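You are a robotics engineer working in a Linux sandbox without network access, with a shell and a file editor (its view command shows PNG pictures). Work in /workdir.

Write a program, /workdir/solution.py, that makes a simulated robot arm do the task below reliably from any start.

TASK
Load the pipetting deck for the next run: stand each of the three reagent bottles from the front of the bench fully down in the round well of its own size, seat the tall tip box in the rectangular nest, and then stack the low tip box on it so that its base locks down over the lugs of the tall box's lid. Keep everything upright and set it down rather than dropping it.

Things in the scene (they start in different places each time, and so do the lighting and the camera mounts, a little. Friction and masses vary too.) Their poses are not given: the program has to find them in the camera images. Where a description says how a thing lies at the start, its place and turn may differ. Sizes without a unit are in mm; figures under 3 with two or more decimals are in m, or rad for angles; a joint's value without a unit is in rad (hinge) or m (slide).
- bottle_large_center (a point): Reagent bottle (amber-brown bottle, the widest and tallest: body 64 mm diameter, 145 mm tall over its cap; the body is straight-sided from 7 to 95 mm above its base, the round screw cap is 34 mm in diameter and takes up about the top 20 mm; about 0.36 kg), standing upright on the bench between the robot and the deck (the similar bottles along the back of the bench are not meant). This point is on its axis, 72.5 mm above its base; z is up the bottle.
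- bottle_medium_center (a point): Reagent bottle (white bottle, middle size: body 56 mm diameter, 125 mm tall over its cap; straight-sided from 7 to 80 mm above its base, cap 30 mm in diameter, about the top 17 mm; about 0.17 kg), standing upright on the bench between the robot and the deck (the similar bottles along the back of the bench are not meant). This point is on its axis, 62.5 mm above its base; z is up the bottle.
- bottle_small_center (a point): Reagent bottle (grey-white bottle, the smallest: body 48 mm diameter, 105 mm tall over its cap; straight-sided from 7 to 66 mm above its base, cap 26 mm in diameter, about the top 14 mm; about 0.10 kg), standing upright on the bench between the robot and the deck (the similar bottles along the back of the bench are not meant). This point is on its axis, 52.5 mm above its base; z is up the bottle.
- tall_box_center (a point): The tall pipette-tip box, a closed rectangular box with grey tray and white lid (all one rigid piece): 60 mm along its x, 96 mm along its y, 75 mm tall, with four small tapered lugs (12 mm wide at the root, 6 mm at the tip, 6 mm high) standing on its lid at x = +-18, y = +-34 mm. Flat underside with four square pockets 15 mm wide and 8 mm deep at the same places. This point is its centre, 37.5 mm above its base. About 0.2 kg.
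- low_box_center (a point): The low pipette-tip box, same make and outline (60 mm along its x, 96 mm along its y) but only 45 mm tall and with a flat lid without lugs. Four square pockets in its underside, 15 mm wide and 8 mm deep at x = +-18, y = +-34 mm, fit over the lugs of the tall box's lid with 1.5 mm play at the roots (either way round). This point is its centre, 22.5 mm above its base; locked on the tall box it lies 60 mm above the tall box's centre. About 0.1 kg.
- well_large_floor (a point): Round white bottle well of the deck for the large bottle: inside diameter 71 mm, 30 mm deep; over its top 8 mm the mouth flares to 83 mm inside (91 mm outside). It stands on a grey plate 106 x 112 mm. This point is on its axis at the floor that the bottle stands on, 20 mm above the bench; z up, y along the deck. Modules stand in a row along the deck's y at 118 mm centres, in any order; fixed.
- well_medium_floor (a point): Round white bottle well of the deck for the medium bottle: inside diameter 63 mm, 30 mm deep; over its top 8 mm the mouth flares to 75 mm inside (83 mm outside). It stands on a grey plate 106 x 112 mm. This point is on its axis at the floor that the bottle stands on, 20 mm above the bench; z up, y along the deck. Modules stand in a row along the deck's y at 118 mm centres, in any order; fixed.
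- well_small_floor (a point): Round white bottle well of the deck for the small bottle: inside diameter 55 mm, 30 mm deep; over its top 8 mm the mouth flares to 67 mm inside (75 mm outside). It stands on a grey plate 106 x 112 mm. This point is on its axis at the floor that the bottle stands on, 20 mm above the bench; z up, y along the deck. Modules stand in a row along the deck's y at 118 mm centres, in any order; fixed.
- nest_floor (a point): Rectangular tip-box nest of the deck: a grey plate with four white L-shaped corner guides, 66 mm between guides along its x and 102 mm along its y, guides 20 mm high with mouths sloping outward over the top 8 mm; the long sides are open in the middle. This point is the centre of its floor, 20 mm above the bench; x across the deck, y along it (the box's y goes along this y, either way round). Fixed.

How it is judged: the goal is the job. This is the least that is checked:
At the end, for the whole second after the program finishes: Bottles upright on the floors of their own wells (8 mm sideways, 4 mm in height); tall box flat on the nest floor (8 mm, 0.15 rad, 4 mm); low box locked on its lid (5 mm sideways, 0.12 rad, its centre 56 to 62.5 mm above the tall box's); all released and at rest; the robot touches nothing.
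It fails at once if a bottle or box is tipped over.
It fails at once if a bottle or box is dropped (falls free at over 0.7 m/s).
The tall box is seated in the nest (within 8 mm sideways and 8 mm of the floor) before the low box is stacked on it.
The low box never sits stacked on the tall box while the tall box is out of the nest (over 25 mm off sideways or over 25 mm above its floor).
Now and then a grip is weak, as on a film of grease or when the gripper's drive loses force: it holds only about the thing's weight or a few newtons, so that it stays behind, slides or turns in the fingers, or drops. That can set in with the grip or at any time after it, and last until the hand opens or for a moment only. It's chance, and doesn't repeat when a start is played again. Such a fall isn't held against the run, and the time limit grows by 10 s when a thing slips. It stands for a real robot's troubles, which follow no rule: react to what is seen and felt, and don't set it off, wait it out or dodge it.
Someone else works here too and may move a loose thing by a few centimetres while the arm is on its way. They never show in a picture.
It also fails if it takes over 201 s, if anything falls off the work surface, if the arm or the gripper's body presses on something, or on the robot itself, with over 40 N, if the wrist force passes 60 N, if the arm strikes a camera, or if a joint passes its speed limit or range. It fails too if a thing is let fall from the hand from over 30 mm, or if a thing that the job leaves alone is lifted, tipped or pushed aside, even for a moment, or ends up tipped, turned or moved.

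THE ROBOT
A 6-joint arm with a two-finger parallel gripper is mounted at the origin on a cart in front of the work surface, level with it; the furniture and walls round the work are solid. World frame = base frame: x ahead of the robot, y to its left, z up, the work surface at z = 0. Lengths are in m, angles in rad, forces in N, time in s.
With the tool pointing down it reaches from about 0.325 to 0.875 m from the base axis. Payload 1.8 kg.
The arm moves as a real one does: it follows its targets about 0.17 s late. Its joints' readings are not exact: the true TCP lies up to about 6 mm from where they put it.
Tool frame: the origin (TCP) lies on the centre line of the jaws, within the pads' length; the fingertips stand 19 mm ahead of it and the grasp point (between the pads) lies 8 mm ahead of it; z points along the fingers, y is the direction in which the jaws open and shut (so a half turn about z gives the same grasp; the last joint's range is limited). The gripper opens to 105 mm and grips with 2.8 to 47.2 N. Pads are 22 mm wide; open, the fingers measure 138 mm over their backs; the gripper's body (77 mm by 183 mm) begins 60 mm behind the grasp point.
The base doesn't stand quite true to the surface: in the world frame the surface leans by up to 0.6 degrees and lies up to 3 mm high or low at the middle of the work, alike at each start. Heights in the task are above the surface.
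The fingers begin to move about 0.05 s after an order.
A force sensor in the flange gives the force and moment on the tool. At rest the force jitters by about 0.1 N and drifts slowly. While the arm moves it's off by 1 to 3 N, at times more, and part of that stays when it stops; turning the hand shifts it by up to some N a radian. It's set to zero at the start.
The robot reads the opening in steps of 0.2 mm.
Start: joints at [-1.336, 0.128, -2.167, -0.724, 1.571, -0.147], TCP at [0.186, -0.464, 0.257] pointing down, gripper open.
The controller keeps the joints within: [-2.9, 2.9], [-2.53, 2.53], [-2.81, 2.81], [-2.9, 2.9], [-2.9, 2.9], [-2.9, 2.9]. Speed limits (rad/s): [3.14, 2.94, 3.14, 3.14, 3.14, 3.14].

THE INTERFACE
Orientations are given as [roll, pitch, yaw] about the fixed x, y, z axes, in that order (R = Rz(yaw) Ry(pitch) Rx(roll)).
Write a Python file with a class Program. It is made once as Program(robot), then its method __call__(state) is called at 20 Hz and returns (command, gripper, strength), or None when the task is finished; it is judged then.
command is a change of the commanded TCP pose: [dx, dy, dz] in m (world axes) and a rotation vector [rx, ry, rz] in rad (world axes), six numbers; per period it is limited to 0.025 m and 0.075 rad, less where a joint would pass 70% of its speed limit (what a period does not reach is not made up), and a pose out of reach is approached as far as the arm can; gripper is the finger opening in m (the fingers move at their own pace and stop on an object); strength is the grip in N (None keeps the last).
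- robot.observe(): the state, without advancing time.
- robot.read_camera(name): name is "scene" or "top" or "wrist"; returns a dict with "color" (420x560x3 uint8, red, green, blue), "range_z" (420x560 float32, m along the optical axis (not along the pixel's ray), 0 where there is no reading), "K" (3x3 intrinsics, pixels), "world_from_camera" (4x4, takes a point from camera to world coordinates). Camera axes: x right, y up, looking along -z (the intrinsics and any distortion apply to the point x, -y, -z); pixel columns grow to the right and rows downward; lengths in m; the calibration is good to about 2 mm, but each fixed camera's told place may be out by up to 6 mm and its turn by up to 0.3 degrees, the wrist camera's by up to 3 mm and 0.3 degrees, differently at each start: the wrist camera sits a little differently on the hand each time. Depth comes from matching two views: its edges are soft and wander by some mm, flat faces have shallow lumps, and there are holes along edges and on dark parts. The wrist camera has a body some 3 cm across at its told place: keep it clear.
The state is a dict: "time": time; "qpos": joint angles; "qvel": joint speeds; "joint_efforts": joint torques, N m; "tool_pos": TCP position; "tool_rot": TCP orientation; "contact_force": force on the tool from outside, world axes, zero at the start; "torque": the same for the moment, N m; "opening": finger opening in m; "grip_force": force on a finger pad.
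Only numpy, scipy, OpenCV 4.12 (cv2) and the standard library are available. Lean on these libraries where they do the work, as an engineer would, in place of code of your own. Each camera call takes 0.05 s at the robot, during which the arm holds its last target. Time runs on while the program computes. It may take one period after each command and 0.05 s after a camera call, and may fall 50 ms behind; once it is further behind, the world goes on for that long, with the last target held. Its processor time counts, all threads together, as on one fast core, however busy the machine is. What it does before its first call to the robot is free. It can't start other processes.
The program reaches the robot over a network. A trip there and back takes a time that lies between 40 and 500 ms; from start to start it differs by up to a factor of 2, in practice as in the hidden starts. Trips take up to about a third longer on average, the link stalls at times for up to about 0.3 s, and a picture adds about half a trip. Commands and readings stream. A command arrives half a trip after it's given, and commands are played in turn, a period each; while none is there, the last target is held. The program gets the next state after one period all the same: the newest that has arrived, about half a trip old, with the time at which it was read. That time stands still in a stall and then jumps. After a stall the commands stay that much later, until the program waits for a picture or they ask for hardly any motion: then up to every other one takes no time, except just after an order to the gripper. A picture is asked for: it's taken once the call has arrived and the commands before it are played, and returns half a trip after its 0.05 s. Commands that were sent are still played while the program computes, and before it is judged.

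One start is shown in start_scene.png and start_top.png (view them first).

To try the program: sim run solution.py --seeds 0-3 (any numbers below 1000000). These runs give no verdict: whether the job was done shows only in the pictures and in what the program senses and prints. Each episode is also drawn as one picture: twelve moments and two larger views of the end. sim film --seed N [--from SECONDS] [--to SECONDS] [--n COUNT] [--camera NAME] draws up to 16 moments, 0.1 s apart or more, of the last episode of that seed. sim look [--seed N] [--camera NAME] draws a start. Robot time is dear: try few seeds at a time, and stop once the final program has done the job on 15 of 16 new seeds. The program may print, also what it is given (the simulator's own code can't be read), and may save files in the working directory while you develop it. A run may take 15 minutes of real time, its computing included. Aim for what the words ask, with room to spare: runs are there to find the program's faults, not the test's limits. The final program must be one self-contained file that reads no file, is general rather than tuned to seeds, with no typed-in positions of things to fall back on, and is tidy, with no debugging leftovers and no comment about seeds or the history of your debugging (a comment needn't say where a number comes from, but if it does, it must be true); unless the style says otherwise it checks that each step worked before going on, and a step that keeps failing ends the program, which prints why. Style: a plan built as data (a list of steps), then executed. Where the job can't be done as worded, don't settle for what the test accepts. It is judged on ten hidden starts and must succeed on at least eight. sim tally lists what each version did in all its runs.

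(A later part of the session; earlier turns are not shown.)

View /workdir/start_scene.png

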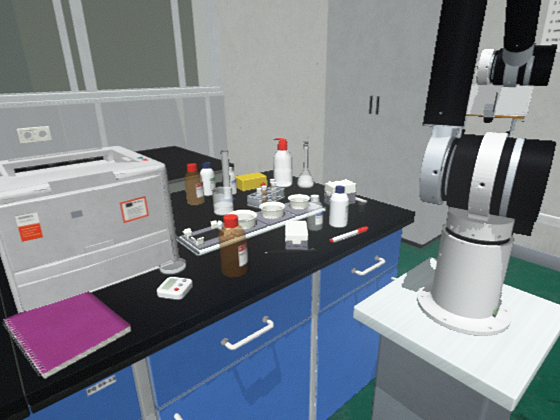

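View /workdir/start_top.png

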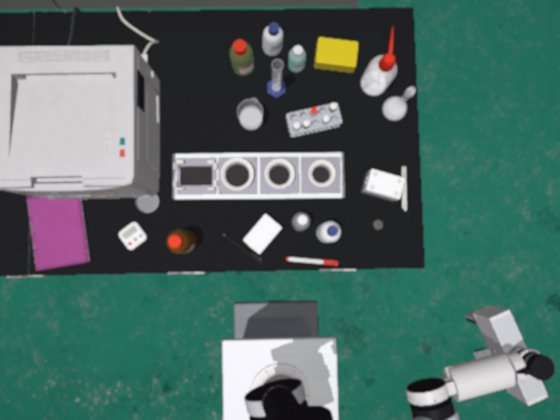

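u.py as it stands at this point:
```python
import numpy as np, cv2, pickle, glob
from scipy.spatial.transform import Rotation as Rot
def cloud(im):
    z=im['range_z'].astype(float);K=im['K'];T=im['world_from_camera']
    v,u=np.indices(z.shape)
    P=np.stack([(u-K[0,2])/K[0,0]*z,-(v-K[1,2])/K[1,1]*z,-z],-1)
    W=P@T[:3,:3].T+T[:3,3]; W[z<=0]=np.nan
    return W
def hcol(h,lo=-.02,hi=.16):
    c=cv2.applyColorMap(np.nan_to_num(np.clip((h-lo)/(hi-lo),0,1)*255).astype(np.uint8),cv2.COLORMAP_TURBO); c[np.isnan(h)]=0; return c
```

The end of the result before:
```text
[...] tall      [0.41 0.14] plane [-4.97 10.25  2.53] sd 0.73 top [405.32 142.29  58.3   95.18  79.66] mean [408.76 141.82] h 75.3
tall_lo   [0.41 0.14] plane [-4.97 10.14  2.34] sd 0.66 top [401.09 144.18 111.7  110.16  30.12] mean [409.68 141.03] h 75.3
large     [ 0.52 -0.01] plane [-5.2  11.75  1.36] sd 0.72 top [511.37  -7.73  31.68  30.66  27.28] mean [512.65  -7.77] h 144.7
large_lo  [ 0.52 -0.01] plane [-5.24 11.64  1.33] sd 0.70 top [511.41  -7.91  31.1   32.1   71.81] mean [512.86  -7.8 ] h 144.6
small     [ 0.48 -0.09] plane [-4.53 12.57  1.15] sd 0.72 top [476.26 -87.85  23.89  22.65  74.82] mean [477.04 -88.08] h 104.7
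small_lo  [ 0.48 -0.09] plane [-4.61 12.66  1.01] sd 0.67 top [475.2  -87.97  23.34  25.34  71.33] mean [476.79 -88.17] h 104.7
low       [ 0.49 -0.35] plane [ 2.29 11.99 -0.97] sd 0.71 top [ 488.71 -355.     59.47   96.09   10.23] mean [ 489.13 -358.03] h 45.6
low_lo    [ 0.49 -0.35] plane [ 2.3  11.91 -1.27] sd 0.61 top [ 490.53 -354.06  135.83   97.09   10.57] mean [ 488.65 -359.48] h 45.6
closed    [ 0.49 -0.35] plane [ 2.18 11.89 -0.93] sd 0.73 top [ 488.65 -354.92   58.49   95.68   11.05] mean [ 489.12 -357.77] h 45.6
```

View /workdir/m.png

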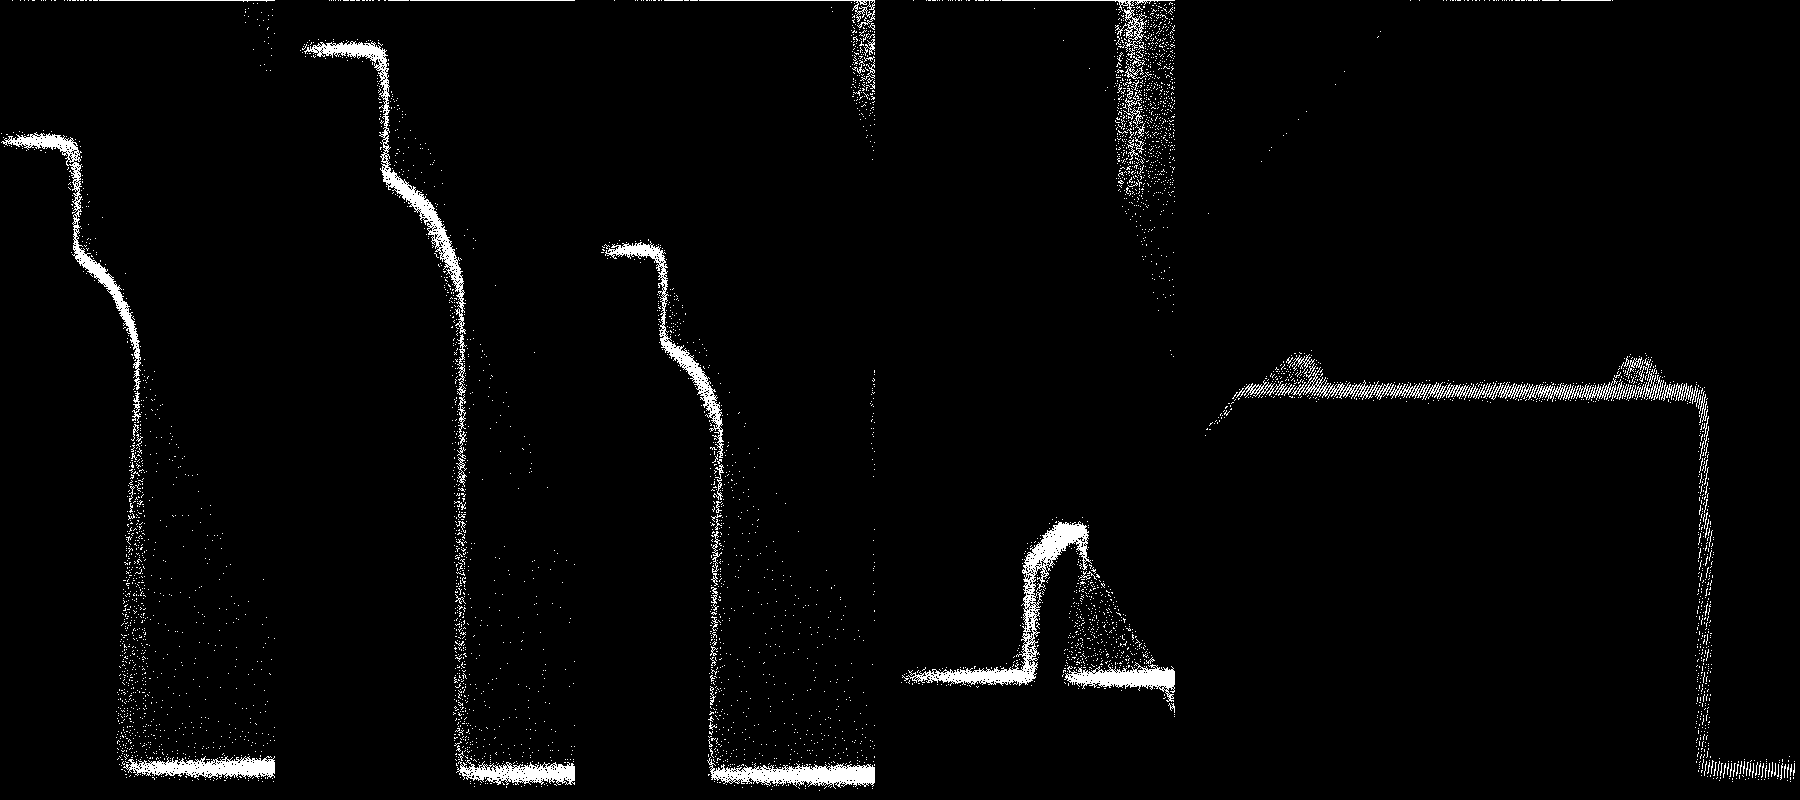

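```bash
cd /workdir; cat > a2.py <<'E'
from u import *
log,ims=pickle.load(open('d/p1.pkl','rb'))
img=np.zeros((1000,1800,3),np.uint8)
for j,i in enumerate([18,20]):
    n,im,st=ims[i];W=cloud(im); P=W[np.isfinite(W[...,2])]
    Q=(P-st['tool_pos'])@Rot.from_euler('xyz',st['tool_rot']).as_matrix(); Q=Q[Q[:,2]<.04]; print(st['opening'],len(Q))
    for g in range(-100,101,10):
        c=(60,60,60) if g else (0,0,200)
        cv2.line(img,(500+g*5,0),(500+g*5,999),c);cv2.line(img,(1400+g*4,0),(1400+g*4,999),c)
    for g in range(-70,21,10): cv2.line(img,(0,j*500+370+g*5),(1799,j*500+370+g*5),(60,60,60) if g else (0,0,200))
    v=(j*500+370+Q[:,2]*5000).astype(int).clip(0,999)
    img[v,(500+Q[:,1]*5000).astype(int).clip(0,999)]=255
    img[v,(1400+Q[:,0]*4000).astype(int).clip(0,1799)]=255
    m=(abs(Q[:,0])<.007)&(Q[:,2]>-.01)&(Q[:,2]<.012)
    print([np.percentile(Q[m&(s*Q[:,1]>0),1],[10,50,90]) for s in (1,-1)])
cv2.imwrite('m.png',img)
W=cloud(ims[0][1]); m=W[...,2]>.2; m[250:]=0;m[:,200:]=0; print(np.percentile(W[m],[0.1,1,50,99,99.9],axis=0))
E
python3 a2.py
```

View /workdir/m.png

```text
0.104922 28451
[array([0.05423861, 0.0564871 , 0.05798741]), array([-0.05626954, -0.05454104, -0.05257519])]
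0.029949 30438
[array([0.01654518, 0.01710361, 0.03385619]), array([-0.03120765, -0.01514799, -0.01455677])]
[[0.5607646  0.33027172 0.20119368]
 [0.56402399 0.33284221 0.20948216]
 [0.72957206 0.49985942 0.2565532 ]
 [0.90056219 0.6686365  0.26642458]
 [0.91559056 0.68854117 0.26853041]]
```

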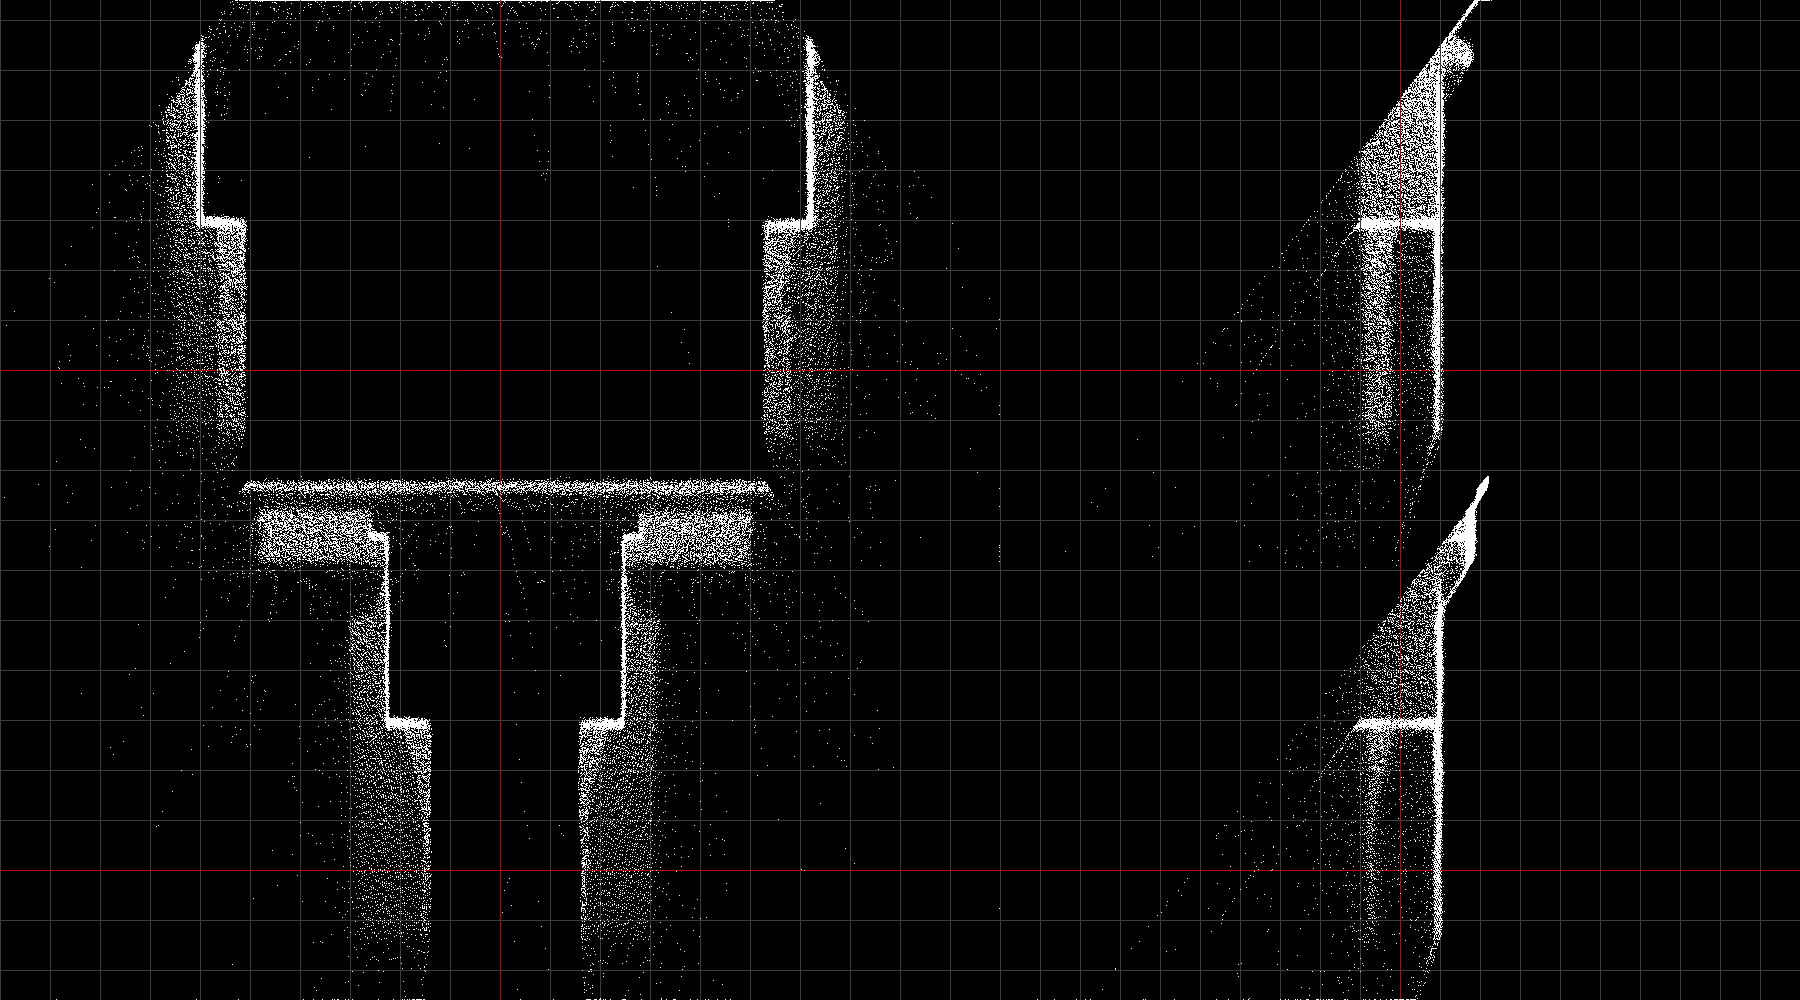

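```bash
cd /workdir; cat > solution.py <<'E'
"""Load the pipetting deck: three bottles into their wells, two tip boxes stacked in the nest.

The top camera gives the rough layout, from which the plan (a list of steps) is built. The wrist
camera then measures each place, each thing before it is gripped, its pose in the hand, and the
result. A place and the thing in the hand are measured with the hand turned the same way, so the
error in the camera's mounting cancels. Every action is a generator of one command per period.
"""
import itertools
from dataclasses import dataclass, field
from functools import cache, cached_property

import cv2
import numpy as np
from scipy import ndimage
from scipy.optimize import least_squares
from scipy.spatial.transform import Rotation

PERIOD = 0.05
UP = np.array([0.0, 0.0, 1.0])
HOLD = np.zeros(6)

# The hand, in the tool frame (x towards the wrist camera, y along the jaws, z along the fingers).
MAX_OPENING = 0.105
FINGERTIP = 0.019
PAD_HALF_WIDTH = 0.011
FINGER_THICKNESS = 0.0165
BODY_START, BODY_HALF_X, BODY_HALF_Y = -0.052, 0.0385, 0.0915
CAMERA_X, CAMERA_FRONT, CAMERA_HALF = 0.08, -0.115, 0.025
WRIST_RANGE = 2.65
GRIP_FORCE = 30.0

# The deck.
MODULE_PITCH = 0.118
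DECK_HALF_WIDTH, DECK_HALF_LENGTH = 0.06, 0.24
FLOOR_HEIGHT = 0.02
WELL_DEPTH = 0.03
RIM_MIDLINE = 0.0055        # from a well's bore to the middle of the top of its rim
GUIDE_HEIGHT = 0.02

HOVER = 0.215               # TCP height at which the fingertips pass over a loaded deck
CARRY_MARGIN = 0.012
TOUCH_FORCE = 4.0
ATTEMPTS = 5

# Height maps cover the bench within the arm's reach.
MAP_ORIGIN, MAP_SHAPE, CELL = np.array([0.28, -0.6]), (170, 300), 0.004


class StepFailed(Exception):
    """A check did not pass; the step may be tried again."""


@dataclass(frozen=True)
class Pose:
    p: np.ndarray
    R: np.ndarray

    def __matmul__(self, other):
        return Pose(self.p + self.R @ other.p, self.R @ other.R)

    def inverse(self):
        return Pose(-self.R.T @ self.p, self.R.T)

    def to_world(self, points):
        return points @ self.R.T + self.p

    def to_local(self, points):
        return (points - self.p) @ self.R

    def moved(self, offset):
        return Pose(self.p + offset, self.R)

    def at_height(self, z):
        return Pose(np.array([*self.p[:2], z]), self.R)

    @property
    def axis(self):
        return self.R[:, 2]

    @property
    def yaw(self):
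        return np.arctan2(self.R[1, 0], self.R[0, 0])


def upright(p, yaw=0.0):
    return Pose(np.array(p, float), Rotation.from_euler("z", yaw).as_matrix())


def pointing_down(p, yaw):
    return Pose(np.array(p, float), Rotation.from_euler("xyz", [np.pi, 0, yaw]).as_matrix())


def tool_pose(state):
    return Pose(np.array(state["tool_pos"]), Rotation.from_euler("xyz", state["tool_rot"]).as_matrix())


def frame(axis, forward):
    """The rotation whose z is `axis` and whose x lies nearest to `forward`."""
    z = axis / np.linalg.norm(axis)
    y = np.cross(z, forward)
    y /= np.linalg.norm(y)
    return np.column_stack([np.cross(y, z), y, z])


def wrap(angle, period=2 * np.pi):
    return (angle + period / 2) % period - period / 2


def angle_between(a, b):
    return np.arctan2(np.linalg.norm(np.cross(a, b)), a @ b)


def sideways(a, b):
    return np.linalg.norm(a[..., :2] - b[..., :2], axis=-1)


@dataclass(eq=False)
class Thing:
    """A bottle or a box. Its pose is that of the middle of its base, x along a box's long side."""
    name: str
    height: float
    width: float
    length: float
    grip_width: float
    grip_depth: float           # how far the fingertips reach below its top
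    wall_top: float = 0.0       # bottles only: where the straight side ends
    bore: float = 0.0           # bottles only: inside diameter of its well
    pose: Pose = None

    @property
    def is_bottle(self):
        return self.bore > 0

    @property
    def radius(self):
        return self.width / 2 if self.is_bottle else np.hypot(self.width, self.length) / 2

    @property
    def top(self):
        return self.pose.p + self.height * self.pose.axis

    def surface(self, pose):
        """Points on its upper surface when it stands at `pose`."""
        x, y = np.meshgrid(np.linspace(-0.5, 0.5, 17) * self.length, np.linspace(-0.5, 0.5, 13) * self.width)
        if not self.is_bottle:
            return pose.to_world(np.column_stack([x.ravel(), y.ravel(), np.full(x.size, self.height)]))
        turn = np.linspace(0, 2 * np.pi, 24, endpoint=False)
        neck = self.height - self.grip_depth
        rings = [(self.grip_width / 2, self.height), (self.grip_width / 4, self.height),
                 ((self.width + self.grip_width) / 4, neck - 0.008), (self.width / 2, (neck + self.wall_top) / 2)]
        return pose.to_world(np.array([[r * np.cos(a), r * np.sin(a), z] for r, z in rings for a in turn]))


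@dataclass(frozen=True)
class Grasp:
    tool: Pose
    opening: float
    clearance: float


@dataclass(frozen=True)
class Step:
    title: str
    action: object
    args: tuple = field(default=())


# ---------------------------------------------------------------------------------- perception

class View:
    """One depth picture as points in the world."""

    def __init__(self, picture, shift=np.zeros(3)):
        K, T = picture["K"], picture["world_from_camera"]
        self.depth = picture["range_z"].astype(np.float32)
        self.eye = T[:3, 3] + shift
        v, u = np.indices(self.depth.shape, dtype=np.float32)
        rays = np.dstack([(u - K[0, 2]) / K[0, 0], (K[1, 2] - v) / K[1, 1], -np.ones_like(u)])
        self.rays = (rays @ T[:3, :3].T).astype(np.float32)
        self.points = self.unproject(self.depth)
        self.valid = self.depth > 0

    def unproject(self, depth):
        return self.eye.astype(np.float32) + self.rays * depth[..., None]

    def remove_hand(self, tool, opening):
        x, y, z = np.moveaxis(tool.to_local(self.points), -1, 0)
        fingers = ((abs(x) < PAD_HALF_WIDTH + 0.008) & (z < FINGERTIP + 0.006)
                   & (abs(abs(y) - opening / 2 - 0.012) < 0.013))
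        self.valid &= ~(fingers | (z < BODY_START + 0.004))

    @cached_property
    def cloud(self):
        """The valid points, without the smear that hangs between near and far surfaces."""
        depth = np.where(self.valid, self.depth, np.nan)
        jump = np.fmax(abs(np.gradient(depth, axis=0)), abs(np.gradient(depth, axis=1)))
        return self.points[jump < 0.02 * depth].astype(float)

    @cached_property
    def level_patches(self):
        """Masks of the smooth patches that face roughly upwards, well above the bench."""
        weight = cv2.GaussianBlur(self.valid.astype(np.float32), (0, 0), 2)
        smooth = self.unproject(cv2.GaussianBlur(self.depth * self.valid, (0, 0), 2) / np.maximum(weight, 1e-3))
        normal = np.cross(np.gradient(smooth, axis=0), np.gradient(smooth, axis=1))
        level = normal[..., 2] > np.cos(0.6) * np.linalg.norm(normal, axis=-1)
        level &= (weight > 0.3) & (smooth[..., 2] > 0.032)
        level = cv2.morphologyEx(level.astype(np.uint8), cv2.MORPH_OPEN, np.ones((7, 7), np.uint8))
        count, labels, stats, _ = cv2.connectedComponentsWithStats(level, connectivity=4)
        return [(labels == i) & self.valid for i in range(1, count) if stats[i, cv2.CC_STAT_AREA] > 150]

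    def faces_near(self, point, reach):
        """The flat, roughly level faces near a point, each as (pose of its middle, length, width)."""
        for patch in self.level_patches:
            seed = self.points[patch].astype(float)
            if len(seed) < 100 or sideways(seed.mean(0), point) > reach:
                continue
            centre, normal = fit_plane(seed)
            near = self.valid & (abs((self.points - centre) @ normal) < 0.0025)
            near = cv2.morphologyEx(near.astype(np.uint8), cv2.MORPH_CLOSE, np.ones((3, 3), np.uint8))
            near = cv2.morphologyEx(near, cv2.MORPH_OPEN, np.ones((5, 5), np.uint8))
            labels = cv2.connectedComponents(near, connectivity=4)[1]
            label = np.bincount(labels[patch]).argmax()
            if label == 0:
                continue
            rays = self.rays[labels == label]
            points = self.eye + rays * ((centre - self.eye) @ normal / (rays @ normal))[:, None]
            plane = Pose(centre, frame(normal, np.array([1.0, 0, 0])))
            middle, length, width, turn = bounding_rectangle(plane.to_local(points))
            yield plane @ upright([*middle, 0], turn), length, width


def fit_plane(points):
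    """A point on, and the upward normal of, the plane that most of the points lie in."""
    points = points[::max(1, len(points) // 4000)]
    kept = points
    for _ in range(5):
        centre = kept.mean(0)
        normal = np.linalg.eigh(np.cov(kept.T))[1][:, 0]
        error = (points - centre) @ normal
        error = abs(error - np.median(error))
        kept = points[error <= 3 * np.median(error)]
    return centre, normal * np.sign(normal[2])


def bounding_rectangle(points):
    """Middle, length, width and direction of the long side of the points' outline in x and y."""
    middle, (a, b), degrees = cv2.minAreaRect((points[:, :2] * 1000).astype(np.float32))
    return np.array(middle) / 1000, max(a, b) / 1000, min(a, b) / 1000, np.radians(degrees + 90 * (b > a))


def fit_bottle(view, bottle, top, axis):
    """Fit the cap and the straight side to the points, starting from the middle of the cap's top."""
    def pose_of(x):
        R = frame(np.array([x[3], x[4], 1.0]), np.array([1.0, 0, 0]))
        return Pose(x[:3] - bottle.height * R[:, 2], R)

    def misfit(x, points):
        local = pose_of(x).to_local(points)
        r, z = np.hypot(local[:, 0], local[:, 1]), local[:, 2]
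        cap = np.maximum(r - bottle.grip_width / 2, z - bottle.height)
        return np.where(z > neck - 0.004, cap, r - bottle.width / 2)

    neck = bottle.height - bottle.grip_depth
    x = np.array([*top, *(axis[:2] / axis[2])])
    around = view.cloud[np.linalg.norm(view.cloud - pose_of(x).to_world(UP * bottle.height / 2), axis=1) < 0.09]
    for tolerance in (0.012, 0.004):
        z = pose_of(x).to_local(around)[:, 2]
        side = (z > WELL_DEPTH + 0.005) & (z < bottle.wall_top)
        used = (side | (z > neck + 0.002)) & (abs(misfit(x, around)) < tolerance)
        if (used & side).sum() < 40:
            return None
        points = around[used][::max(1, used.sum() // 1200)]
        x = least_squares(misfit, x, args=(points,), loss="cauchy", f_scale=0.001,
                          x_scale=[1, 1, 1, 10, 10], max_nfev=20).x
    return pose_of(x) if np.median(abs(misfit(x, points))) < 0.0012 else None


def find_thing(view, thing, near, reach, avoid=()):
    """The pose of a standing thing whose top is within `reach` of `near` and not at one of `avoid`."""
    faces = sorted(view.faces_near(near, reach + 0.02), key=lambda face: np.linalg.norm(face[0].p - near))
    for face, length, width in faces:
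        if face.p[2] < thing.height - 0.012 or any(np.linalg.norm(face.p - top) < 0.015 for top in avoid):
            continue
        if thing.is_bottle:
            if abs(length - thing.grip_width) < 0.006 and abs(width - thing.grip_width) < 0.008:
                pose = fit_bottle(view, thing, face.p, face.axis)
                if pose is not None:
                    return pose
        elif abs(width - thing.width) < 0.005 and 0.065 < length < thing.length + 0.006:
            # Close up, the hand hides the far end of the lid, so measure from the near end.
            towards_eye = np.sign((view.eye - face.p) @ face.R[:, 0])
            return face @ upright([towards_eye * (length - thing.length) / 2, 0, -thing.height])
    return None


def find_module(view, guess):
    """The floor of the module near `guess`, and the bore of its well (None for the nest)."""
    cloud = view.cloud[::2]
    local = guess.to_local(cloud)
    inside = (abs(local[:, 0]) < 0.075) & (abs(local[:, 1]) < 0.06)
    plate = inside & (abs(local[:, :2]).max(1) < 0.045) & (abs(local[:, 2]) < 0.012)
    if plate.sum() < 500:
        raise StepFailed("no module plate in view")
    centre, normal = fit_plane(cloud[plate])
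    floor = Pose(guess.p + UP * ((centre - guess.p) @ normal), frame(normal, guess.R[:, 0]))
    local = floor.to_local(cloud[inside])
    rim = local[(abs(local[:, 2] - WELL_DEPTH - 0.0005) < 0.0045) & (np.hypot(local[:, 0], local[:, 1]) < 0.06)]
    if len(rim) > 200:
        x, y, radius = least_squares(lambda c: sideways(rim, c) - c[2], [0, 0, 0.037],
                                     loss="soft_l1", f_scale=0.003).x
        return floor @ upright([x, y, 0]), 2 * (radius - RIM_MIDLINE)
    guides = local[(abs(local[:, 2] - GUIDE_HEIGHT) < 0.004) & (abs(local[:, 0]) < 0.068)]
    if len(guides) > 100:
        low, high = np.percentile(guides[:, :2], [2, 98], axis=0)
        if np.allclose(high - low, [0.116, 0.08], atol=0.008):
            return floor @ upright([*(low + high) / 2, 0]), None
    raise StepFailed("the module is neither a well nor the nest")


def jaw_offset(view, tool):
    """How far to one side the wrist camera sees the middle between the open pads."""
    x, y, z = tool.to_local(view.cloud).T
    y = y[(abs(x) < PAD_HALF_WIDTH) & (z > -0.032) & (z < 0) & (abs(y) > 0.04)]
    if min((y > 0).sum(), (y < 0).sum()) < 50:
        raise StepFailed("the wrist camera does not show the pads")
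    return (np.percentile(y[y > 0], 5) + np.percentile(y[y < 0], 95)) / 2


def cell_of(points):
    return np.floor((points[..., :2] - MAP_ORIGIN) / CELL).astype(int)


def height_map(points):
    cells = cell_of(points)
    on_map = ((cells >= 0) & (cells < MAP_SHAPE)).all(1)
    heights = np.zeros(MAP_SHAPE, np.float32)
    np.maximum.at(heights, tuple(cells[on_map].T), points[on_map, 2])
    return heights


def map_points(heights, mask):
    return np.column_stack([MAP_ORIGIN + CELL * (np.argwhere(mask) + 0.5), heights[mask]])


def disc(radius):
    return cv2.getStructuringElement(cv2.MORPH_ELLIPSE, (2 * round(radius / CELL) + 1,) * 2)


def bench_heights(picture):
    """The top camera's picture as a map of heights above the bench."""
    view = View({**picture, "range_z": cv2.medianBlur(picture["range_z"], 3)})
    points = view.points[view.valid].astype(float)
    centre, normal = fit_plane(points[(abs(points[:, 2]) < 0.02) & (points[:, 0] > MAP_ORIGIN[0])])
    points[:, 2] = (points - centre) @ normal
    return cv2.morphologyEx(height_map(points), cv2.MORPH_CLOSE, np.ones((2, 2), np.uint8))


def find_deck(heights):
    """The middle of the deck's floor, x along the row towards the robot's right."""
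    raised = ((heights > 0.008) & (heights < 0.06)).astype(np.float32)
    grid = CELL * (np.moveaxis(np.indices((91, 141)), 0, -1) - [45, 70])
    best = (0.0, None)
    for yaw in -np.pi / 2 + np.arange(-0.5, 0.51, 0.02):
        local = abs(grid @ upright(UP, yaw).R[:2, :2]) - [DECK_HALF_LENGTH, DECK_HALF_WIDTH]
        inside, border = local.max(-1) < 0, abs(local.max(-1) - 0.012) < 0.008
        kernel = (inside / inside.sum() - 0.5 * border / border.sum()).astype(np.float32)
        score = cv2.filter2D(raised, -1, kernel, borderType=cv2.BORDER_CONSTANT)
        if score.max() > best[0]:
            best = score.max(), upright([*map_points(score, score == score.max())[0, :2], FLOOR_HEIGHT], yaw)
    if best[0] < 0.7:
        raise StepFailed("the top camera does not show the deck")
    return best[1]


def spot_thing(heights, thing, region):
    """The rough pose of a thing that stands on the bench within `region` of a height map."""
    found = []
    if thing.is_bottle:
        smooth = cv2.medianBlur(heights, 3)
        peaks = region & (smooth == cv2.dilate(smooth, disc(0.036))) & (abs(smooth - thing.height) < 0.01)
        for peak in map_points(smooth, peaks):
            cap = map_points(smooth, abs(smooth - peak[2]) < 0.01)
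            cap = cap[sideways(cap, peak) < thing.grip_width]
            found.append((abs(peak[2] - thing.height), upright([*cap[:, :2].mean(0), 0])))
    else:
        lid = cv2.morphologyEx((abs(heights - thing.height) < 0.011).astype(np.uint8), cv2.MORPH_OPEN, disc(0.014))
        labels, count = ndimage.label(lid * region)
        for i in range(1, count + 1):
            middle, length, width, yaw = bounding_rectangle(map_points(heights, labels == i))
            error = max(abs(length + CELL - thing.length), abs(width + CELL - thing.width))
            if error < 0.02:
                found.append((error, upright([*middle, 0], yaw)))
    return min(found, key=lambda item: item[0])[1] if found else None


# ------------------------------------------------------------------------------------ clearance

def hand_clearance(tool, opening, obstacles):
    """The least gap between the hand, come down from above, and the obstacle points."""
    finger_y = (opening + FINGER_THICKNESS) / 2
    parts = np.array([  # x, |y| of the middle, half sizes in x and y, z of the lower face
        [0, finger_y, PAD_HALF_WIDTH, FINGER_THICKNESS / 2, FINGERTIP],
        [0, 0, BODY_HALF_X, BODY_HALF_Y, BODY_START],
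        [CAMERA_X, 0, CAMERA_HALF, CAMERA_HALF, CAMERA_FRONT]])
    x, y, z = tool.to_local(obstacles).T[:, :, None]
    gaps = np.maximum(np.maximum(abs(x - parts[:, 0]) - parts[:, 2], abs(abs(y) - parts[:, 1]) - parts[:, 3]),
                      z - parts[:, 4])
    return gaps.min(initial=1.0)


def wrist_turn(p, yaw):
    """Roughly the last joint's angle when the hand points down at `p`, turned by `yaw`."""
    return wrap(np.arctan2(p[1], p[0]) - 0.15 - yaw)


def choose_grasp(thing, obstacles, liked_yaw):
    """The grasp from above with room enough that needs least turning to reach `liked_yaw`."""
    obstacles = obstacles[sideways(obstacles, thing.top) < 0.14]
    if thing.is_bottle:
        yaws, plays, depths = liked_yaw + np.radians(np.arange(0, 360, 15)), (0.036, 0.024), (1.0,)
    else:
        yaws, plays, depths = thing.pose.yaw + np.array([0, np.pi]), (0.032, 0.022, 0.014), (1.0, 0.8, 0.6)

    def merit(option):
        grasp, play, depth = option
        turn = abs(wrist_turn(grasp.tool.p, grasp.tool.yaw) - wrist_turn(grasp.tool.p, liked_yaw))
        return min(grasp.clearance, 0.012) + 0.1 * play + 0.01 * depth - 0.001 * turn

    options = []
    for yaw, play, depth in itertools.product(yaws, plays, depths):
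        grip = thing.top - depth * thing.grip_depth * thing.pose.axis
        tool = pointing_down(grip + UP * FINGERTIP, yaw)
        if abs(wrist_turn(tool.p, yaw)) < WRIST_RANGE:
            opening = thing.grip_width + play
            options.append((Grasp(tool, opening, hand_clearance(tool, opening, obstacles)), play, depth))
    return max(options, key=merit)[0]


def curve(start, bend, end, s):
    return (1 - s) ** 2 * start + 2 * s * (1 - s) * bend + s ** 2 * end


def choose_route(thing, start, end, obstacles):
    """A short, low curve for a carried thing: its bend point and the height for the thing's base."""
    heights = height_map(obstacles)
    needed = cv2.dilate(heights, disc(thing.radius + 0.02))
    uneven = cv2.dilate((heights > 0.015).astype(np.uint8), disc(thing.radius))
    offsets = np.array([[x, y, 0] for x in np.arange(-0.21, 0.1, 0.03) for y in np.arange(-0.39, 0.4, 0.03)])
    bends = (start + end) / 2 + offsets
    routes = curve(start, bends[:, None], end, np.linspace(0, 1, 60)[:, None])
    cells = tuple(np.moveaxis(np.clip(cell_of(routes), 0, np.array(MAP_SHAPE) - 1), -1, 0))
    level = np.maximum(needed[cells].max(1), end[2]) + CARRY_MARGIN
    strides = sideways(routes[:, 1:], routes[:, :-1])
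    cost = (strides * (1 + 3 * uneven[cells][:, 1:])).sum(1) + 10 * level
    cost[routes[..., 0].min(1) < min(start[0], 0.39) - 1e-6] = np.inf
    return bends[cost.argmin()], level[cost.argmin()]


# --------------------------------------------------------------------------------------- motion

class Arm:
    """Keeps the commanded pose and turns motions into commands."""

    def __init__(self, robot):
        self.robot = robot
        self.state = robot.observe()
        self.target = self.tool
        self.opening = MAX_OPENING
        self.held_width = None
        self.jaw_offset = 0.0

    @property
    def tool(self):
        return tool_pose(self.state)

    @property
    def force(self):
        return np.array(self.state["contact_force"])

    def command(self, pose):
        if self.held_width is not None and self.state["opening"] < self.held_width - 0.006:
            raise StepFailed("it slipped out of the fingers")
        turn = Rotation.from_matrix(pose.R @ self.target.R.T).as_rotvec()
        step, self.target = np.r_[pose.p - self.target.p, turn], pose
        yield step

    def wait(self, seconds, until=lambda: False):
        end = self.state["time"] + seconds
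        while self.state["time"] < end and not until():
            yield from self.command(self.target)

    def settle(self, tolerance=0.001):
        def arrived():
            return np.linalg.norm(self.tool.p - self.target.p) < tolerance and abs(self.state["qvel"]).max() < 0.02

        yield from self.wait(2.5, arrived)
        if np.linalg.norm(self.tool.p - self.target.p) > 0.008:
            self.target = self.tool
            raise StepFailed("the arm did not reach its target")

    def path(self, goal, bend=None):
        """The poses from the present target to `goal`, as a function of 0..1, and the angle turned."""
        start = self.target
        bend = (start.p + goal.p) / 2 if bend is None else bend
        # The hand turns the way that keeps the last joint within its range.
        spin = (wrist_turn(start.p, start.yaw) - wrist_turn(goal.p, goal.yaw)
                + wrap(np.arctan2(goal.p[1], goal.p[0]) - np.arctan2(start.p[1], start.p[0])))
        lean = Rotation.from_matrix((upright(UP, spin).R @ start.R).T @ goal.R).as_rotvec()

        def pose_at(s):
            R = upright(UP, s * spin).R @ start.R @ Rotation.from_rotvec(s * lean).as_matrix()
            return Pose(curve(start.p, bend, goal.p, s), R)

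        return pose_at, abs(spin) + np.linalg.norm(lean)

    def move(self, goal, speed=0.35, bend=None, guarded=False):
        """Move smoothly to `goal`; a guarded move backs away and fails if the hand meets something."""
        start, resting_force = self.target, self.force
        pose_at, turn = self.path(goal, bend)
        phase = np.linspace(0, 1, 21)
        distance = np.r_[0, np.cumsum(np.linalg.norm(np.diff([pose_at(s).p for s in phase], axis=0), axis=1) + 1e-9)]
        duration = max(np.pi / 2 * distance[-1] / speed, np.pi / 2 * turn / 1.2, 2.4 * np.sqrt(distance[-1]))
        periods = int(duration / PERIOD) + 1
        for i in range(1, periods + 1):
            if guarded and self.force[2] - resting_force[2] > 2 * TOUCH_FORCE:
                yield from self.command(self.tool)
                yield from self.move(start)
                raise StepFailed("the hand met something on the way down")
            covered = distance[-1] * (1 - np.cos(np.pi * i / periods)) / 2
            yield from self.command(pose_at(np.interp(covered, distance, phase)))

    def rise(self, z):
        if self.target.p[2] < z:
            yield from self.move(self.target.at_height(z))

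    def lower_until_touch(self, lowest):
        """Creep down until something pushes back. Returns that push, or None if nothing did."""
        samples = []
        for _ in range(4):
            yield from self.command(self.target)
            samples.append(self.force)
        resting_force, last_time = np.mean(samples, axis=0), None
        deadline = self.state["time"] + 3 + (self.target.p[2] - lowest) / 0.005
        while self.state["time"] < deadline and self.tool.p[2] > lowest + 0.001:
            push = self.force - resting_force
            if push[2] > TOUCH_FORCE + 2 or np.hypot(*push[:2]) > 3 * TOUCH_FORCE:
                yield from self.command(self.target.at_height(self.tool.p[2]))
                return push
            # No going on blind while the link stalls, nor far ahead of the arm.
            fresh, last_time = self.state["time"] != last_time, self.state["time"]
            may_go = fresh and self.target.p[2] > max(lowest, self.tool.p[2] - 0.005)
            yield from self.command(self.target.moved(-UP * 0.008 * PERIOD * may_go))
        return None

    def set_fingers(self, opening):
        """Order an opening and wait until the fingers have stopped."""
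        self.held_width, self.opening = None, opening
        before, readings = self.state["opening"], {}

        def stopped():
            now, width = self.state["time"], self.state["opening"]
            readings[now] = width
            earlier = [w for t, w in readings.items() if t < now - 0.14]
            return abs(width - opening) < 0.001 or (
                abs(width - before) > 0.002 and earlier and abs(width - earlier[-1]) < 0.0005)

        yield from self.wait(2.5, stopped)

    def look(self):
        """A wrist picture without the hand in it, and the tool's pose when it was taken."""
        picture = self.robot.read_camera("wrist")
        self.state = self.robot.observe()
        view = View(picture, -self.jaw_offset * self.tool.R[:, 1])
        view.remove_hand(self.tool, self.state["opening"])
        return view


# ------------------------------------------------------------------------------------- the task

class Program:
    def __init__(self, robot):
        self.robot = robot
        self.bottles = [
            Thing("large bottle", 0.145, 0.064, 0.064, 0.034, 0.020, wall_top=0.095, bore=0.071),
            Thing("medium bottle", 0.125, 0.056, 0.056, 0.030, 0.017, wall_top=0.080, bore=0.063),
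            Thing("small bottle", 0.105, 0.048, 0.048, 0.026, 0.014, wall_top=0.066, bore=0.055)]
        self.tall_box = Thing("tall box", 0.075, 0.060, 0.096, 0.060, 0.040)
        self.low_box = Thing("low box", 0.045, 0.060, 0.096, 0.060, 0.028)
        self.things = [*self.bottles, self.tall_box, self.low_box]
        self.deck = None        # its rough pose
        self.fixtures = None    # points on everything that stays where it is
        self.places = {}        # where the base of each thing belongs, turned as the hand is there
        self.arm = Arm(robot)
        self.commands = self.run()

    def __call__(self, state):
        self.arm.state = state
        command = next(self.commands, None)
        return None if command is None else (command, self.arm.opening, GRIP_FORCE)

    def say(self, text):
        print(f"{self.arm.state['time']:6.1f} s  {text}")

    def run(self):
        survey = [Step("read the layout", self.read_layout),
                  Step("measure the deck", self.measure_deck)]
        if (yield from self.execute(survey)) and (yield from self.execute(self.plan_loading())):
            self.say("the deck is loaded")

    def execute(self, plan):
        for step in plan:
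            for attempt in range(1, ATTEMPTS + 1):
                try:
                    yield from step.action(*step.args)
                    self.say(f"{step.title}: done")
                    break
                except StepFailed as reason:
                    self.say(f"{step.title}: try {attempt} failed, {reason}")
                    self.arm.held_width = None
            else:
                self.say(f"giving up: could not {step.title}")
                return False
        return True

    def plan_loading(self):
        """Order the things so that the hand has most room: bottles first where that costs none."""
        @cache
        def room(thing, loaded):
            others = [other.surface(self.places[other] if other in loaded else other.pose)
                      for other in self.things if other is not thing]
            return min(choose_grasp(thing, np.vstack(others), self.places[thing].yaw).clearance, 0.012)

        orders = [order for order in itertools.permutations(self.things)
                  if order.index(self.tall_box) < order.index(self.low_box)]
        best = None
        for order in orders:
            worst = min(room(thing, frozenset(order[:i])) for i, thing in enumerate(order))
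            if best is None or worst > best[0] + 0.002:
                best = worst, order
            if worst >= 0.01:
                break
        return ([Step(f"load the {thing.name}", self.load, (thing,)) for thing in best[1]]
                + [Step("move clear", self.move_clear)])

    # Surveying

    def read_layout(self):
        yield HOLD
        self.arm.jaw_offset = jaw_offset(View(self.robot.read_camera("wrist")), self.arm.tool)
        heights = bench_heights(self.robot.read_camera("top"))
        self.deck = find_deck(heights)
        cells = map_points(heights, np.ones(MAP_SHAPE, bool))
        along, behind, _ = self.deck.to_local(cells).T
        on_deck = (abs(along) < DECK_HALF_LENGTH) & (abs(behind) < DECK_HALF_WIDTH)
        front = (~on_deck & (behind < DECK_HALF_WIDTH + 0.03)).reshape(MAP_SHAPE)
        fixed = cells[:, 2] > 0.009
        for thing in self.things:
            thing.pose = spot_thing(heights, thing, front)
            if thing.pose is None:
                raise StepFailed(f"the top camera does not show the {thing.name}")
            fixed &= on_deck | ~self.covers(thing, cells, 0.016)
        self.fixtures = cells[fixed]

    @staticmethod
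    def covers(thing, points, margin):
        x, y, _ = thing.pose.to_local(points).T
        if thing.is_bottle:
            return np.hypot(x, y) < thing.radius + margin
        return (abs(x) < thing.length / 2 + margin) & (abs(y) < thing.width / 2 + margin)

    def measure_deck(self):
        guesses = [self.deck @ upright([i * MODULE_PITCH, 0, 0]) for i in (1.5, 0.5, -0.5, -1.5)]
        floors, shift = {}, np.zeros(3)
        for guess in guesses:
            yield from self.travel(pointing_down([*(guess.p + shift)[:2], HOVER - 0.02], guess.yaw))
            floor, bore = find_module(self.arm.look(), guess.moved(shift))
            owner = self.tall_box if bore is None else min(self.bottles, key=lambda b: abs(b.bore - bore))
            floors[owner], shift = floor, floor.p - guess.p
        row = np.array([floor.p for floor in floors.values()])
        if len(floors) < 4 or abs(sideways(row[1:], row[:-1]) - MODULE_PITCH).max() > 0.005:
            raise StepFailed("the modules do not make a row of three wells and a nest")
        self.places = {thing: Pose(floor.p, frame(floor.axis, row[0] - row[-1])) for thing, floor in floors.items()}
        self.places[self.low_box] = self.places[self.tall_box] @ upright(UP * self.tall_box.height)
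        # Bring what the top camera saw into line with the wrist camera.
        shift = row.mean(0) - self.deck.p
        self.deck, self.fixtures = self.deck.moved(shift), self.fixtures + shift
        for thing in self.things:
            thing.pose = thing.pose.moved(shift)

    def obstacles(self, but):
        return np.vstack([self.fixtures, *(other.surface(other.pose) for other in self.things if other is not but)])

    def observe(self, thing, reach):
        """Measure a thing from where the hand is; returns the view."""
        view = self.arm.look()
        avoid = [other.top for other in self.things if other is not thing]
        pose = find_thing(view, thing, thing.top, reach, avoid)
        if pose is None:
            raise StepFailed(f"the wrist camera does not show the {thing.name} standing")
        thing.pose = pose
        return view

    # Moving about

    def safe_height(self, goal, bend, lowest, obstacles):
        """The least TCP height from `lowest` up at which the hand can go across to `goal`."""
        pose_at, _ = self.arm.path(goal, bend)
        poses = [pose_at(s) for s in np.linspace(0, 1, 25)]
        z = lowest
        obstacles = obstacles[obstacles[:, 2] > z - FINGERTIP - 0.02]
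        for pose in poses:
            near = obstacles[sideways(obstacles, pose.p) < 0.14]
            while hand_clearance(pose.at_height(z), self.arm.state["opening"], near) < CARRY_MARGIN:
                z += 0.005
        return z

    def travel(self, goal):
        """Take the empty hand up, across and down to `goal`."""
        z = self.safe_height(goal, None, goal.p[2], self.obstacles(None))
        yield from self.arm.rise(z)
        yield from self.arm.move(goal.at_height(z))
        yield from self.arm.settle(0.003)

    def move_clear(self):
        yield from self.arm.rise(HOVER + 0.04)
        yield from self.arm.settle(0.003)

    # Loading

    def load(self, thing):
        yield from self.find(thing)
        if not self.is_seated(thing):
            grasp = yield from self.approach(thing)
            in_hand = yield from self.pick_up(thing, grasp)
            yield from self.carry(thing, in_hand)
            yield from self.set_down(thing)
            yield from self.release(thing)
            self.observe(thing, 0.03)
            if not self.is_seated(thing):
                raise StepFailed("it is not seated")
        if thing is self.tall_box:
            lid = thing.pose @ upright(UP * thing.height)
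            forward = lid.R[:, 0] * np.sign(lid.R[:, 0] @ self.places[thing].R[:, 0])
            self.places[self.low_box] = Pose(lid.p, frame(lid.axis, forward))

    def is_seated(self, thing):
        place = self.places[thing]
        offset = place.to_local(thing.pose.p)
        turn = 0.0 if thing.is_bottle else abs(wrap(thing.pose.yaw - place.yaw, np.pi))
        slack = 0.0035 if thing is self.low_box else 0.006
        return (np.hypot(*offset[:2]) < slack and abs(offset[2]) < 0.002 and turn < 0.08
                and angle_between(thing.pose.axis, place.axis) < 0.04)

    def find(self, thing):
        """Go above where the thing was last seen and measure it."""
        yield from self.arm.rise(HOVER)
        self.arm.opening = MAX_OPENING
        yaw = choose_grasp(thing, self.obstacles(thing), self.places[thing].yaw).tool.yaw
        yield from self.travel(pointing_down([*thing.top[:2], HOVER], yaw))
        self.observe(thing, 0.15)

    def approach(self, thing):
        """Bring the open fingers down round the thing, looking again on the way in case it moves."""
        for _ in range(4):
            aimed_at = thing.pose
            grasp = choose_grasp(thing, self.obstacles(thing), self.places[thing].yaw)
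            if grasp.clearance < 0.002:
                raise StepFailed("there is no room for the hand")
            above = grasp.tool.at_height(thing.top[2] + FINGERTIP + 0.02)
            self.arm.opening = grasp.opening
            if sideways(above.p, self.arm.target.p) > 0.015 or abs(wrap(above.yaw - self.arm.target.yaw)) > 0.15:
                yield from self.travel(above.at_height(HOVER))
            yield from self.arm.move(above, speed=0.2)
            yield from self.arm.settle(0.003)
            self.observe(thing, 0.1)
            if self.has_moved(thing, aimed_at):
                continue
            aimed_at = thing.pose
            grasp = choose_grasp(thing, self.obstacles(thing), grasp.tool.yaw)
            self.arm.opening = grasp.opening
            yield from self.arm.move(grasp.tool, speed=0.06, guarded=True)
            yield from self.arm.settle()
            self.observe(thing, 0.06)
            if not self.has_moved(thing, aimed_at):
                return grasp
            yield from self.arm.rise(above.p[2])
        raise StepFailed("it does not stay put")

    @staticmethod
    def has_moved(thing, before):
        turn = 0.0 if thing.is_bottle else abs(wrap(thing.pose.yaw - before.yaw, np.pi))
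        return sideways(thing.top, before.to_world(UP * thing.height)) > 0.004 or turn > 0.06

    def measure_in_hand(self, thing, expected):
        """The thing's pose in the tool frame. The jaws keep a box's long side square to them."""
        view = self.arm.look()
        tool = self.arm.tool
        thing.pose = tool @ expected
        pose = find_thing(view, thing, thing.top, 0.03)
        if pose is None:
            raise StepFailed("it is not seen in the hand")
        thing.pose = Pose(pose.p, frame(pose.axis, tool.R[:, 0]))
        return tool.inverse() @ thing.pose

    def pick_up(self, thing, grasp):
        yield from self.arm.set_fingers(0.0)
        if abs(self.arm.state["opening"] - thing.grip_width) > 0.005:
            yield from self.arm.set_fingers(grasp.opening)
            raise StepFailed("the fingers did not close on it")
        self.arm.held_width = self.arm.state["opening"]
        gripped = self.arm.tool.inverse() @ thing.pose
        rest = self.arm.target
        yield from self.arm.move(rest.moved(UP * 0.012), speed=0.05)
        yield from self.arm.settle(0.003)
        in_hand = self.measure_in_hand(thing, gripped)
        if abs(in_hand.p[2] - gripped.p[2]) > 0.003:
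            yield from self.arm.lower_until_touch(rest.p[2] - 0.002)
            yield from self.arm.set_fingers(grasp.opening)
            raise StepFailed("it slides in the fingers")
        return in_hand

    def tool_for(self, place, in_hand):
        """The tool pose that puts the held thing at `place`, leaning only to right a clear tilt."""
        tool = pointing_down(UP, place.yaw)
        if angle_between(tool.R @ in_hand.axis, place.axis) > 0.03:
            return place @ Pose(in_hand.p, frame(in_hand.axis, np.array([1.0, 0, 0]))).inverse()
        return Pose(place.p - tool.R @ in_hand.p, tool.R)

    def entry_height(self, thing):
        """How far above its place the thing's base first comes level with what guides it in."""
        return WELL_DEPTH if thing.is_bottle else GUIDE_HEIGHT if thing is self.tall_box else 0.006

    def carry(self, thing, in_hand):
        place, obstacles = self.places[thing], self.obstacles(thing)
        mouth = place.p + UP * self.entry_height(thing)
        bend, level = choose_route(thing, thing.pose.p, mouth, obstacles)
        goal = self.tool_for(place, in_hand)
        z = self.safe_height(goal, bend, level + goal.p[2] - place.p[2], obstacles)
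        self.in_hand = in_hand
        try:
            yield from self.arm.rise(z)
            yield from self.arm.move(goal.at_height(z), speed=0.25, bend=np.array([*bend[:2], z]))
            yield from self.arm.move(goal.moved(UP * (self.entry_height(thing) + 0.008)), speed=0.15)
            yield from self.arm.settle(0.002)
        finally:
            thing.pose = self.arm.tool @ in_hand

    def set_down(self, thing):
        """Lower the thing until it stands in its place, easing it off whatever it catches on."""
        place, nudge = self.places[thing], np.zeros(3)
        in_hand = self.measure_in_hand(thing, self.in_hand)
        for _ in range(4):
            seat = self.tool_for(place.moved(nudge), in_hand)
            yield from self.arm.move(seat.at_height(self.arm.target.p[2]), speed=0.03)
            yield from self.arm.settle(0.0015)
            yield from self.arm.move(seat.moved(UP * 0.007), speed=0.03, guarded=True)
            yield from self.arm.settle(0.002)
            push = yield from self.arm.lower_until_touch(seat.p[2] - 0.004)
            yield from self.arm.wait(0.2)
            in_hand = self.measure_in_hand(thing, in_hand)
            gap = place.to_local(thing.pose.p)[2]
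            if gap < 0.002:
                return
            self.say(f"the {thing.name} stopped {gap * 1000:.1f} mm short")
            if push is not None and np.hypot(*push[:2]) > 1:
                nudge += 0.0015 * np.array([*push[:2], 0]) / np.hypot(*push[:2])
            yield from self.arm.move(self.arm.target.moved(UP * 0.006), speed=0.03)

    def release(self, thing):
        yield from self.arm.set_fingers(thing.grip_width + 0.024)
        yield from self.arm.move(self.arm.target.at_height(thing.top[2] + FINGERTIP + 0.03), speed=0.15)
        yield from self.arm.settle(0.004)
E
cat > t1.py <<'E'
import pickle,time,numpy as np, solution as S
np.set_printoptions(precision=1,suppress=True,linewidth=150)
log,ims=pickle.load(open('d/p1.pkl','rb'))
class R:
    def observe(s): return log[0][0]
P=S.Program(R())
t=time.time();H=S.bench_heights(ims[0][1]); deck=S.find_deck(H); print(deck.p*1000,deck.yaw,time.time()-t)
reg=np.zeros(S.MAP_SHAPE,bool); reg[:70]=1
for th in P.things:
    th.pose=S.spot_thing(H,th,reg); print(th.name,th.pose.p*1000,th.pose.yaw)
for n,im,st in ims[1:]:
    t=time.time()
    tool=S.tool_pose(st); v=S.View(im); 
    jo=S.jaw_offset(v,tool) if n!='closed' else 0
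    v=S.View(im,-.001*tool.R[:,1]); v.remove_hand(tool,st['opening'])
    if n[0] in 'nw':
        f,b=S.find_module(v,S.upright([*tool.p[:2],.02],deck.yaw)); print(n,jo*1000,f.p*1000,f.axis*1000,b,time.time()-t)
    else:
        th=dict(me=P.things[1],la=P.things[0],sm=P.things[2],ta=P.things[3],lo=P.things[4],cl=P.things[4])[n[:2]]
        p=S.find_thing(v,th,th.top,.1); t=time.time()-t
        print(n,round(jo*1000,2),p and (p.p*1000,p.axis*1000,round(p.yaw,3)),[(round(l*1000,1),round(w*1000,1)) for f,l,w in v.faces_near(th.top,.03)],round(t,2))
E
OMP_NUM_THREADS=1 python3 t1.py
```

```text
[650. -38.  20.] -1.6707963267948962 2.6136245727539062
large bottle [521.3  -5.9   0. ] 0.0
medium bottle [470.6 276.5   0. ] 0.0
small bottle [487.3 -86.7   0. ] 0.0
tall box [418.1 141.3   0. ] 3.058451294360555
low box [ 498. -350.    0.] 1.5707963267948963
nest 0.9682544393370129 [ 621.9 -213.3   20.1] [   0.3   -9.  1000. ] None 0.6028125286102295
nest_lo 0.8721397621463262 [ 622.2 -213.9   19.9] [  -0.2   -9.6 1000. ] None 0.06427311897277832
ws 0.9683532188745521 [633.1 -96.4  20.8] [  2.1 -12.3 999.9] 0.05538994753817961 0.0811765193939209
ws_lo 0.7206005529335098 [632.7 -96.6  20.6] [  2.9 -11.6 999.9] 0.05507263374372977 0.06474709510803223
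wl 0.9366044324597422 [644.   20.7  21.4] [   0.8   -9.1 1000. ] 0.07105266546859891 0.06297492980957031
wl_lo 0.8761210189922701 [643.7  20.6  21.2] [  0.8 -10.6 999.9] 0.07118598495195685 0.42855095863342285
wm 0.9515786774585353 [655.1 138.   21.8] [  3.4  -9.5 999.9] 0.06324402831377707 0.06479835510253906
wm_lo 0.8558445713878516 [654.8 137.8  21.6] [   2.3   -8.8 1000. ] 0.06326712055410813 0.06638121604919434
wm0 0.9273732495693119 [653.3 137.5  21.9] [ 12.9  -9.6 999.9] 0.06327060895865569 0.06385493278503418
med 0.95 (array([456.1, 278.6,   2.8]), array([ 20.3, -42.1, 998.9]), np.float64(0.001)) [(26.2, 25.8)] 0.12
med_lo 0.93 (array([456. , 277.5,   2.7]), array([ 24.5, -33.6, 999.1]), np.float64(0.001)) [(27.7, 26.3)] 0.1
tall 0.85 (array([404.4, 144.1,   2.9]), array([  5.7,  -9. , 999.9]), np.float64(2.961)) [(93.5, 57.4)] 0.07
tall_lo 0.84 (array([404.6, 143.7,   2.8]), array([  5.6,  -9.7, 999.9]), np.float64(2.961)) [(93.8, 57.6)] 0.07
large 0.75 (array([511.3,  -6.5,   1.1]), array([  -8.8,   -1. , 1000. ]), np.float64(-0.0)) [(30.2, 29.9)] 0.1
large_lo 0.96 (array([510.6,  -7.6,   1.1]), array([  -2.9,    5.2, 1000. ]), np.float64(0.0)) [(30.8, 30.3)] 0.12
small 0.92 (array([474. , -88.1,   1. ]), array([  6.3,  14.4, 999.9]), np.float64(-0.0)) [(22.0, 21.7)] 0.29
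small_lo 0.92 (array([473.7, -88.3,   0.9]), array([  7.9,  11.3, 999.9]), np.float64(-0.0)) [(23.0, 22.8)] 0.11
low 0.93 (array([ 489.5, -353.6,   -0.2]), array([  0.8, -11.9, 999.9]), np.float64(1.75)) [(92.8, 57.4)] 0.07
low_lo 0.84 (array([ 489.1, -354.5,   -0.6]), array([ -3.9, -12.2, 999.9]), np.float64(1.755)) [(93.6, 57.3)] 0.07
closed 0 (array([ 489.5, -353.9,   -0.2]), array([ -2. , -12.4, 999.9]), np.float64(1.748)) [(94.3, 57.0)] 0.05
```

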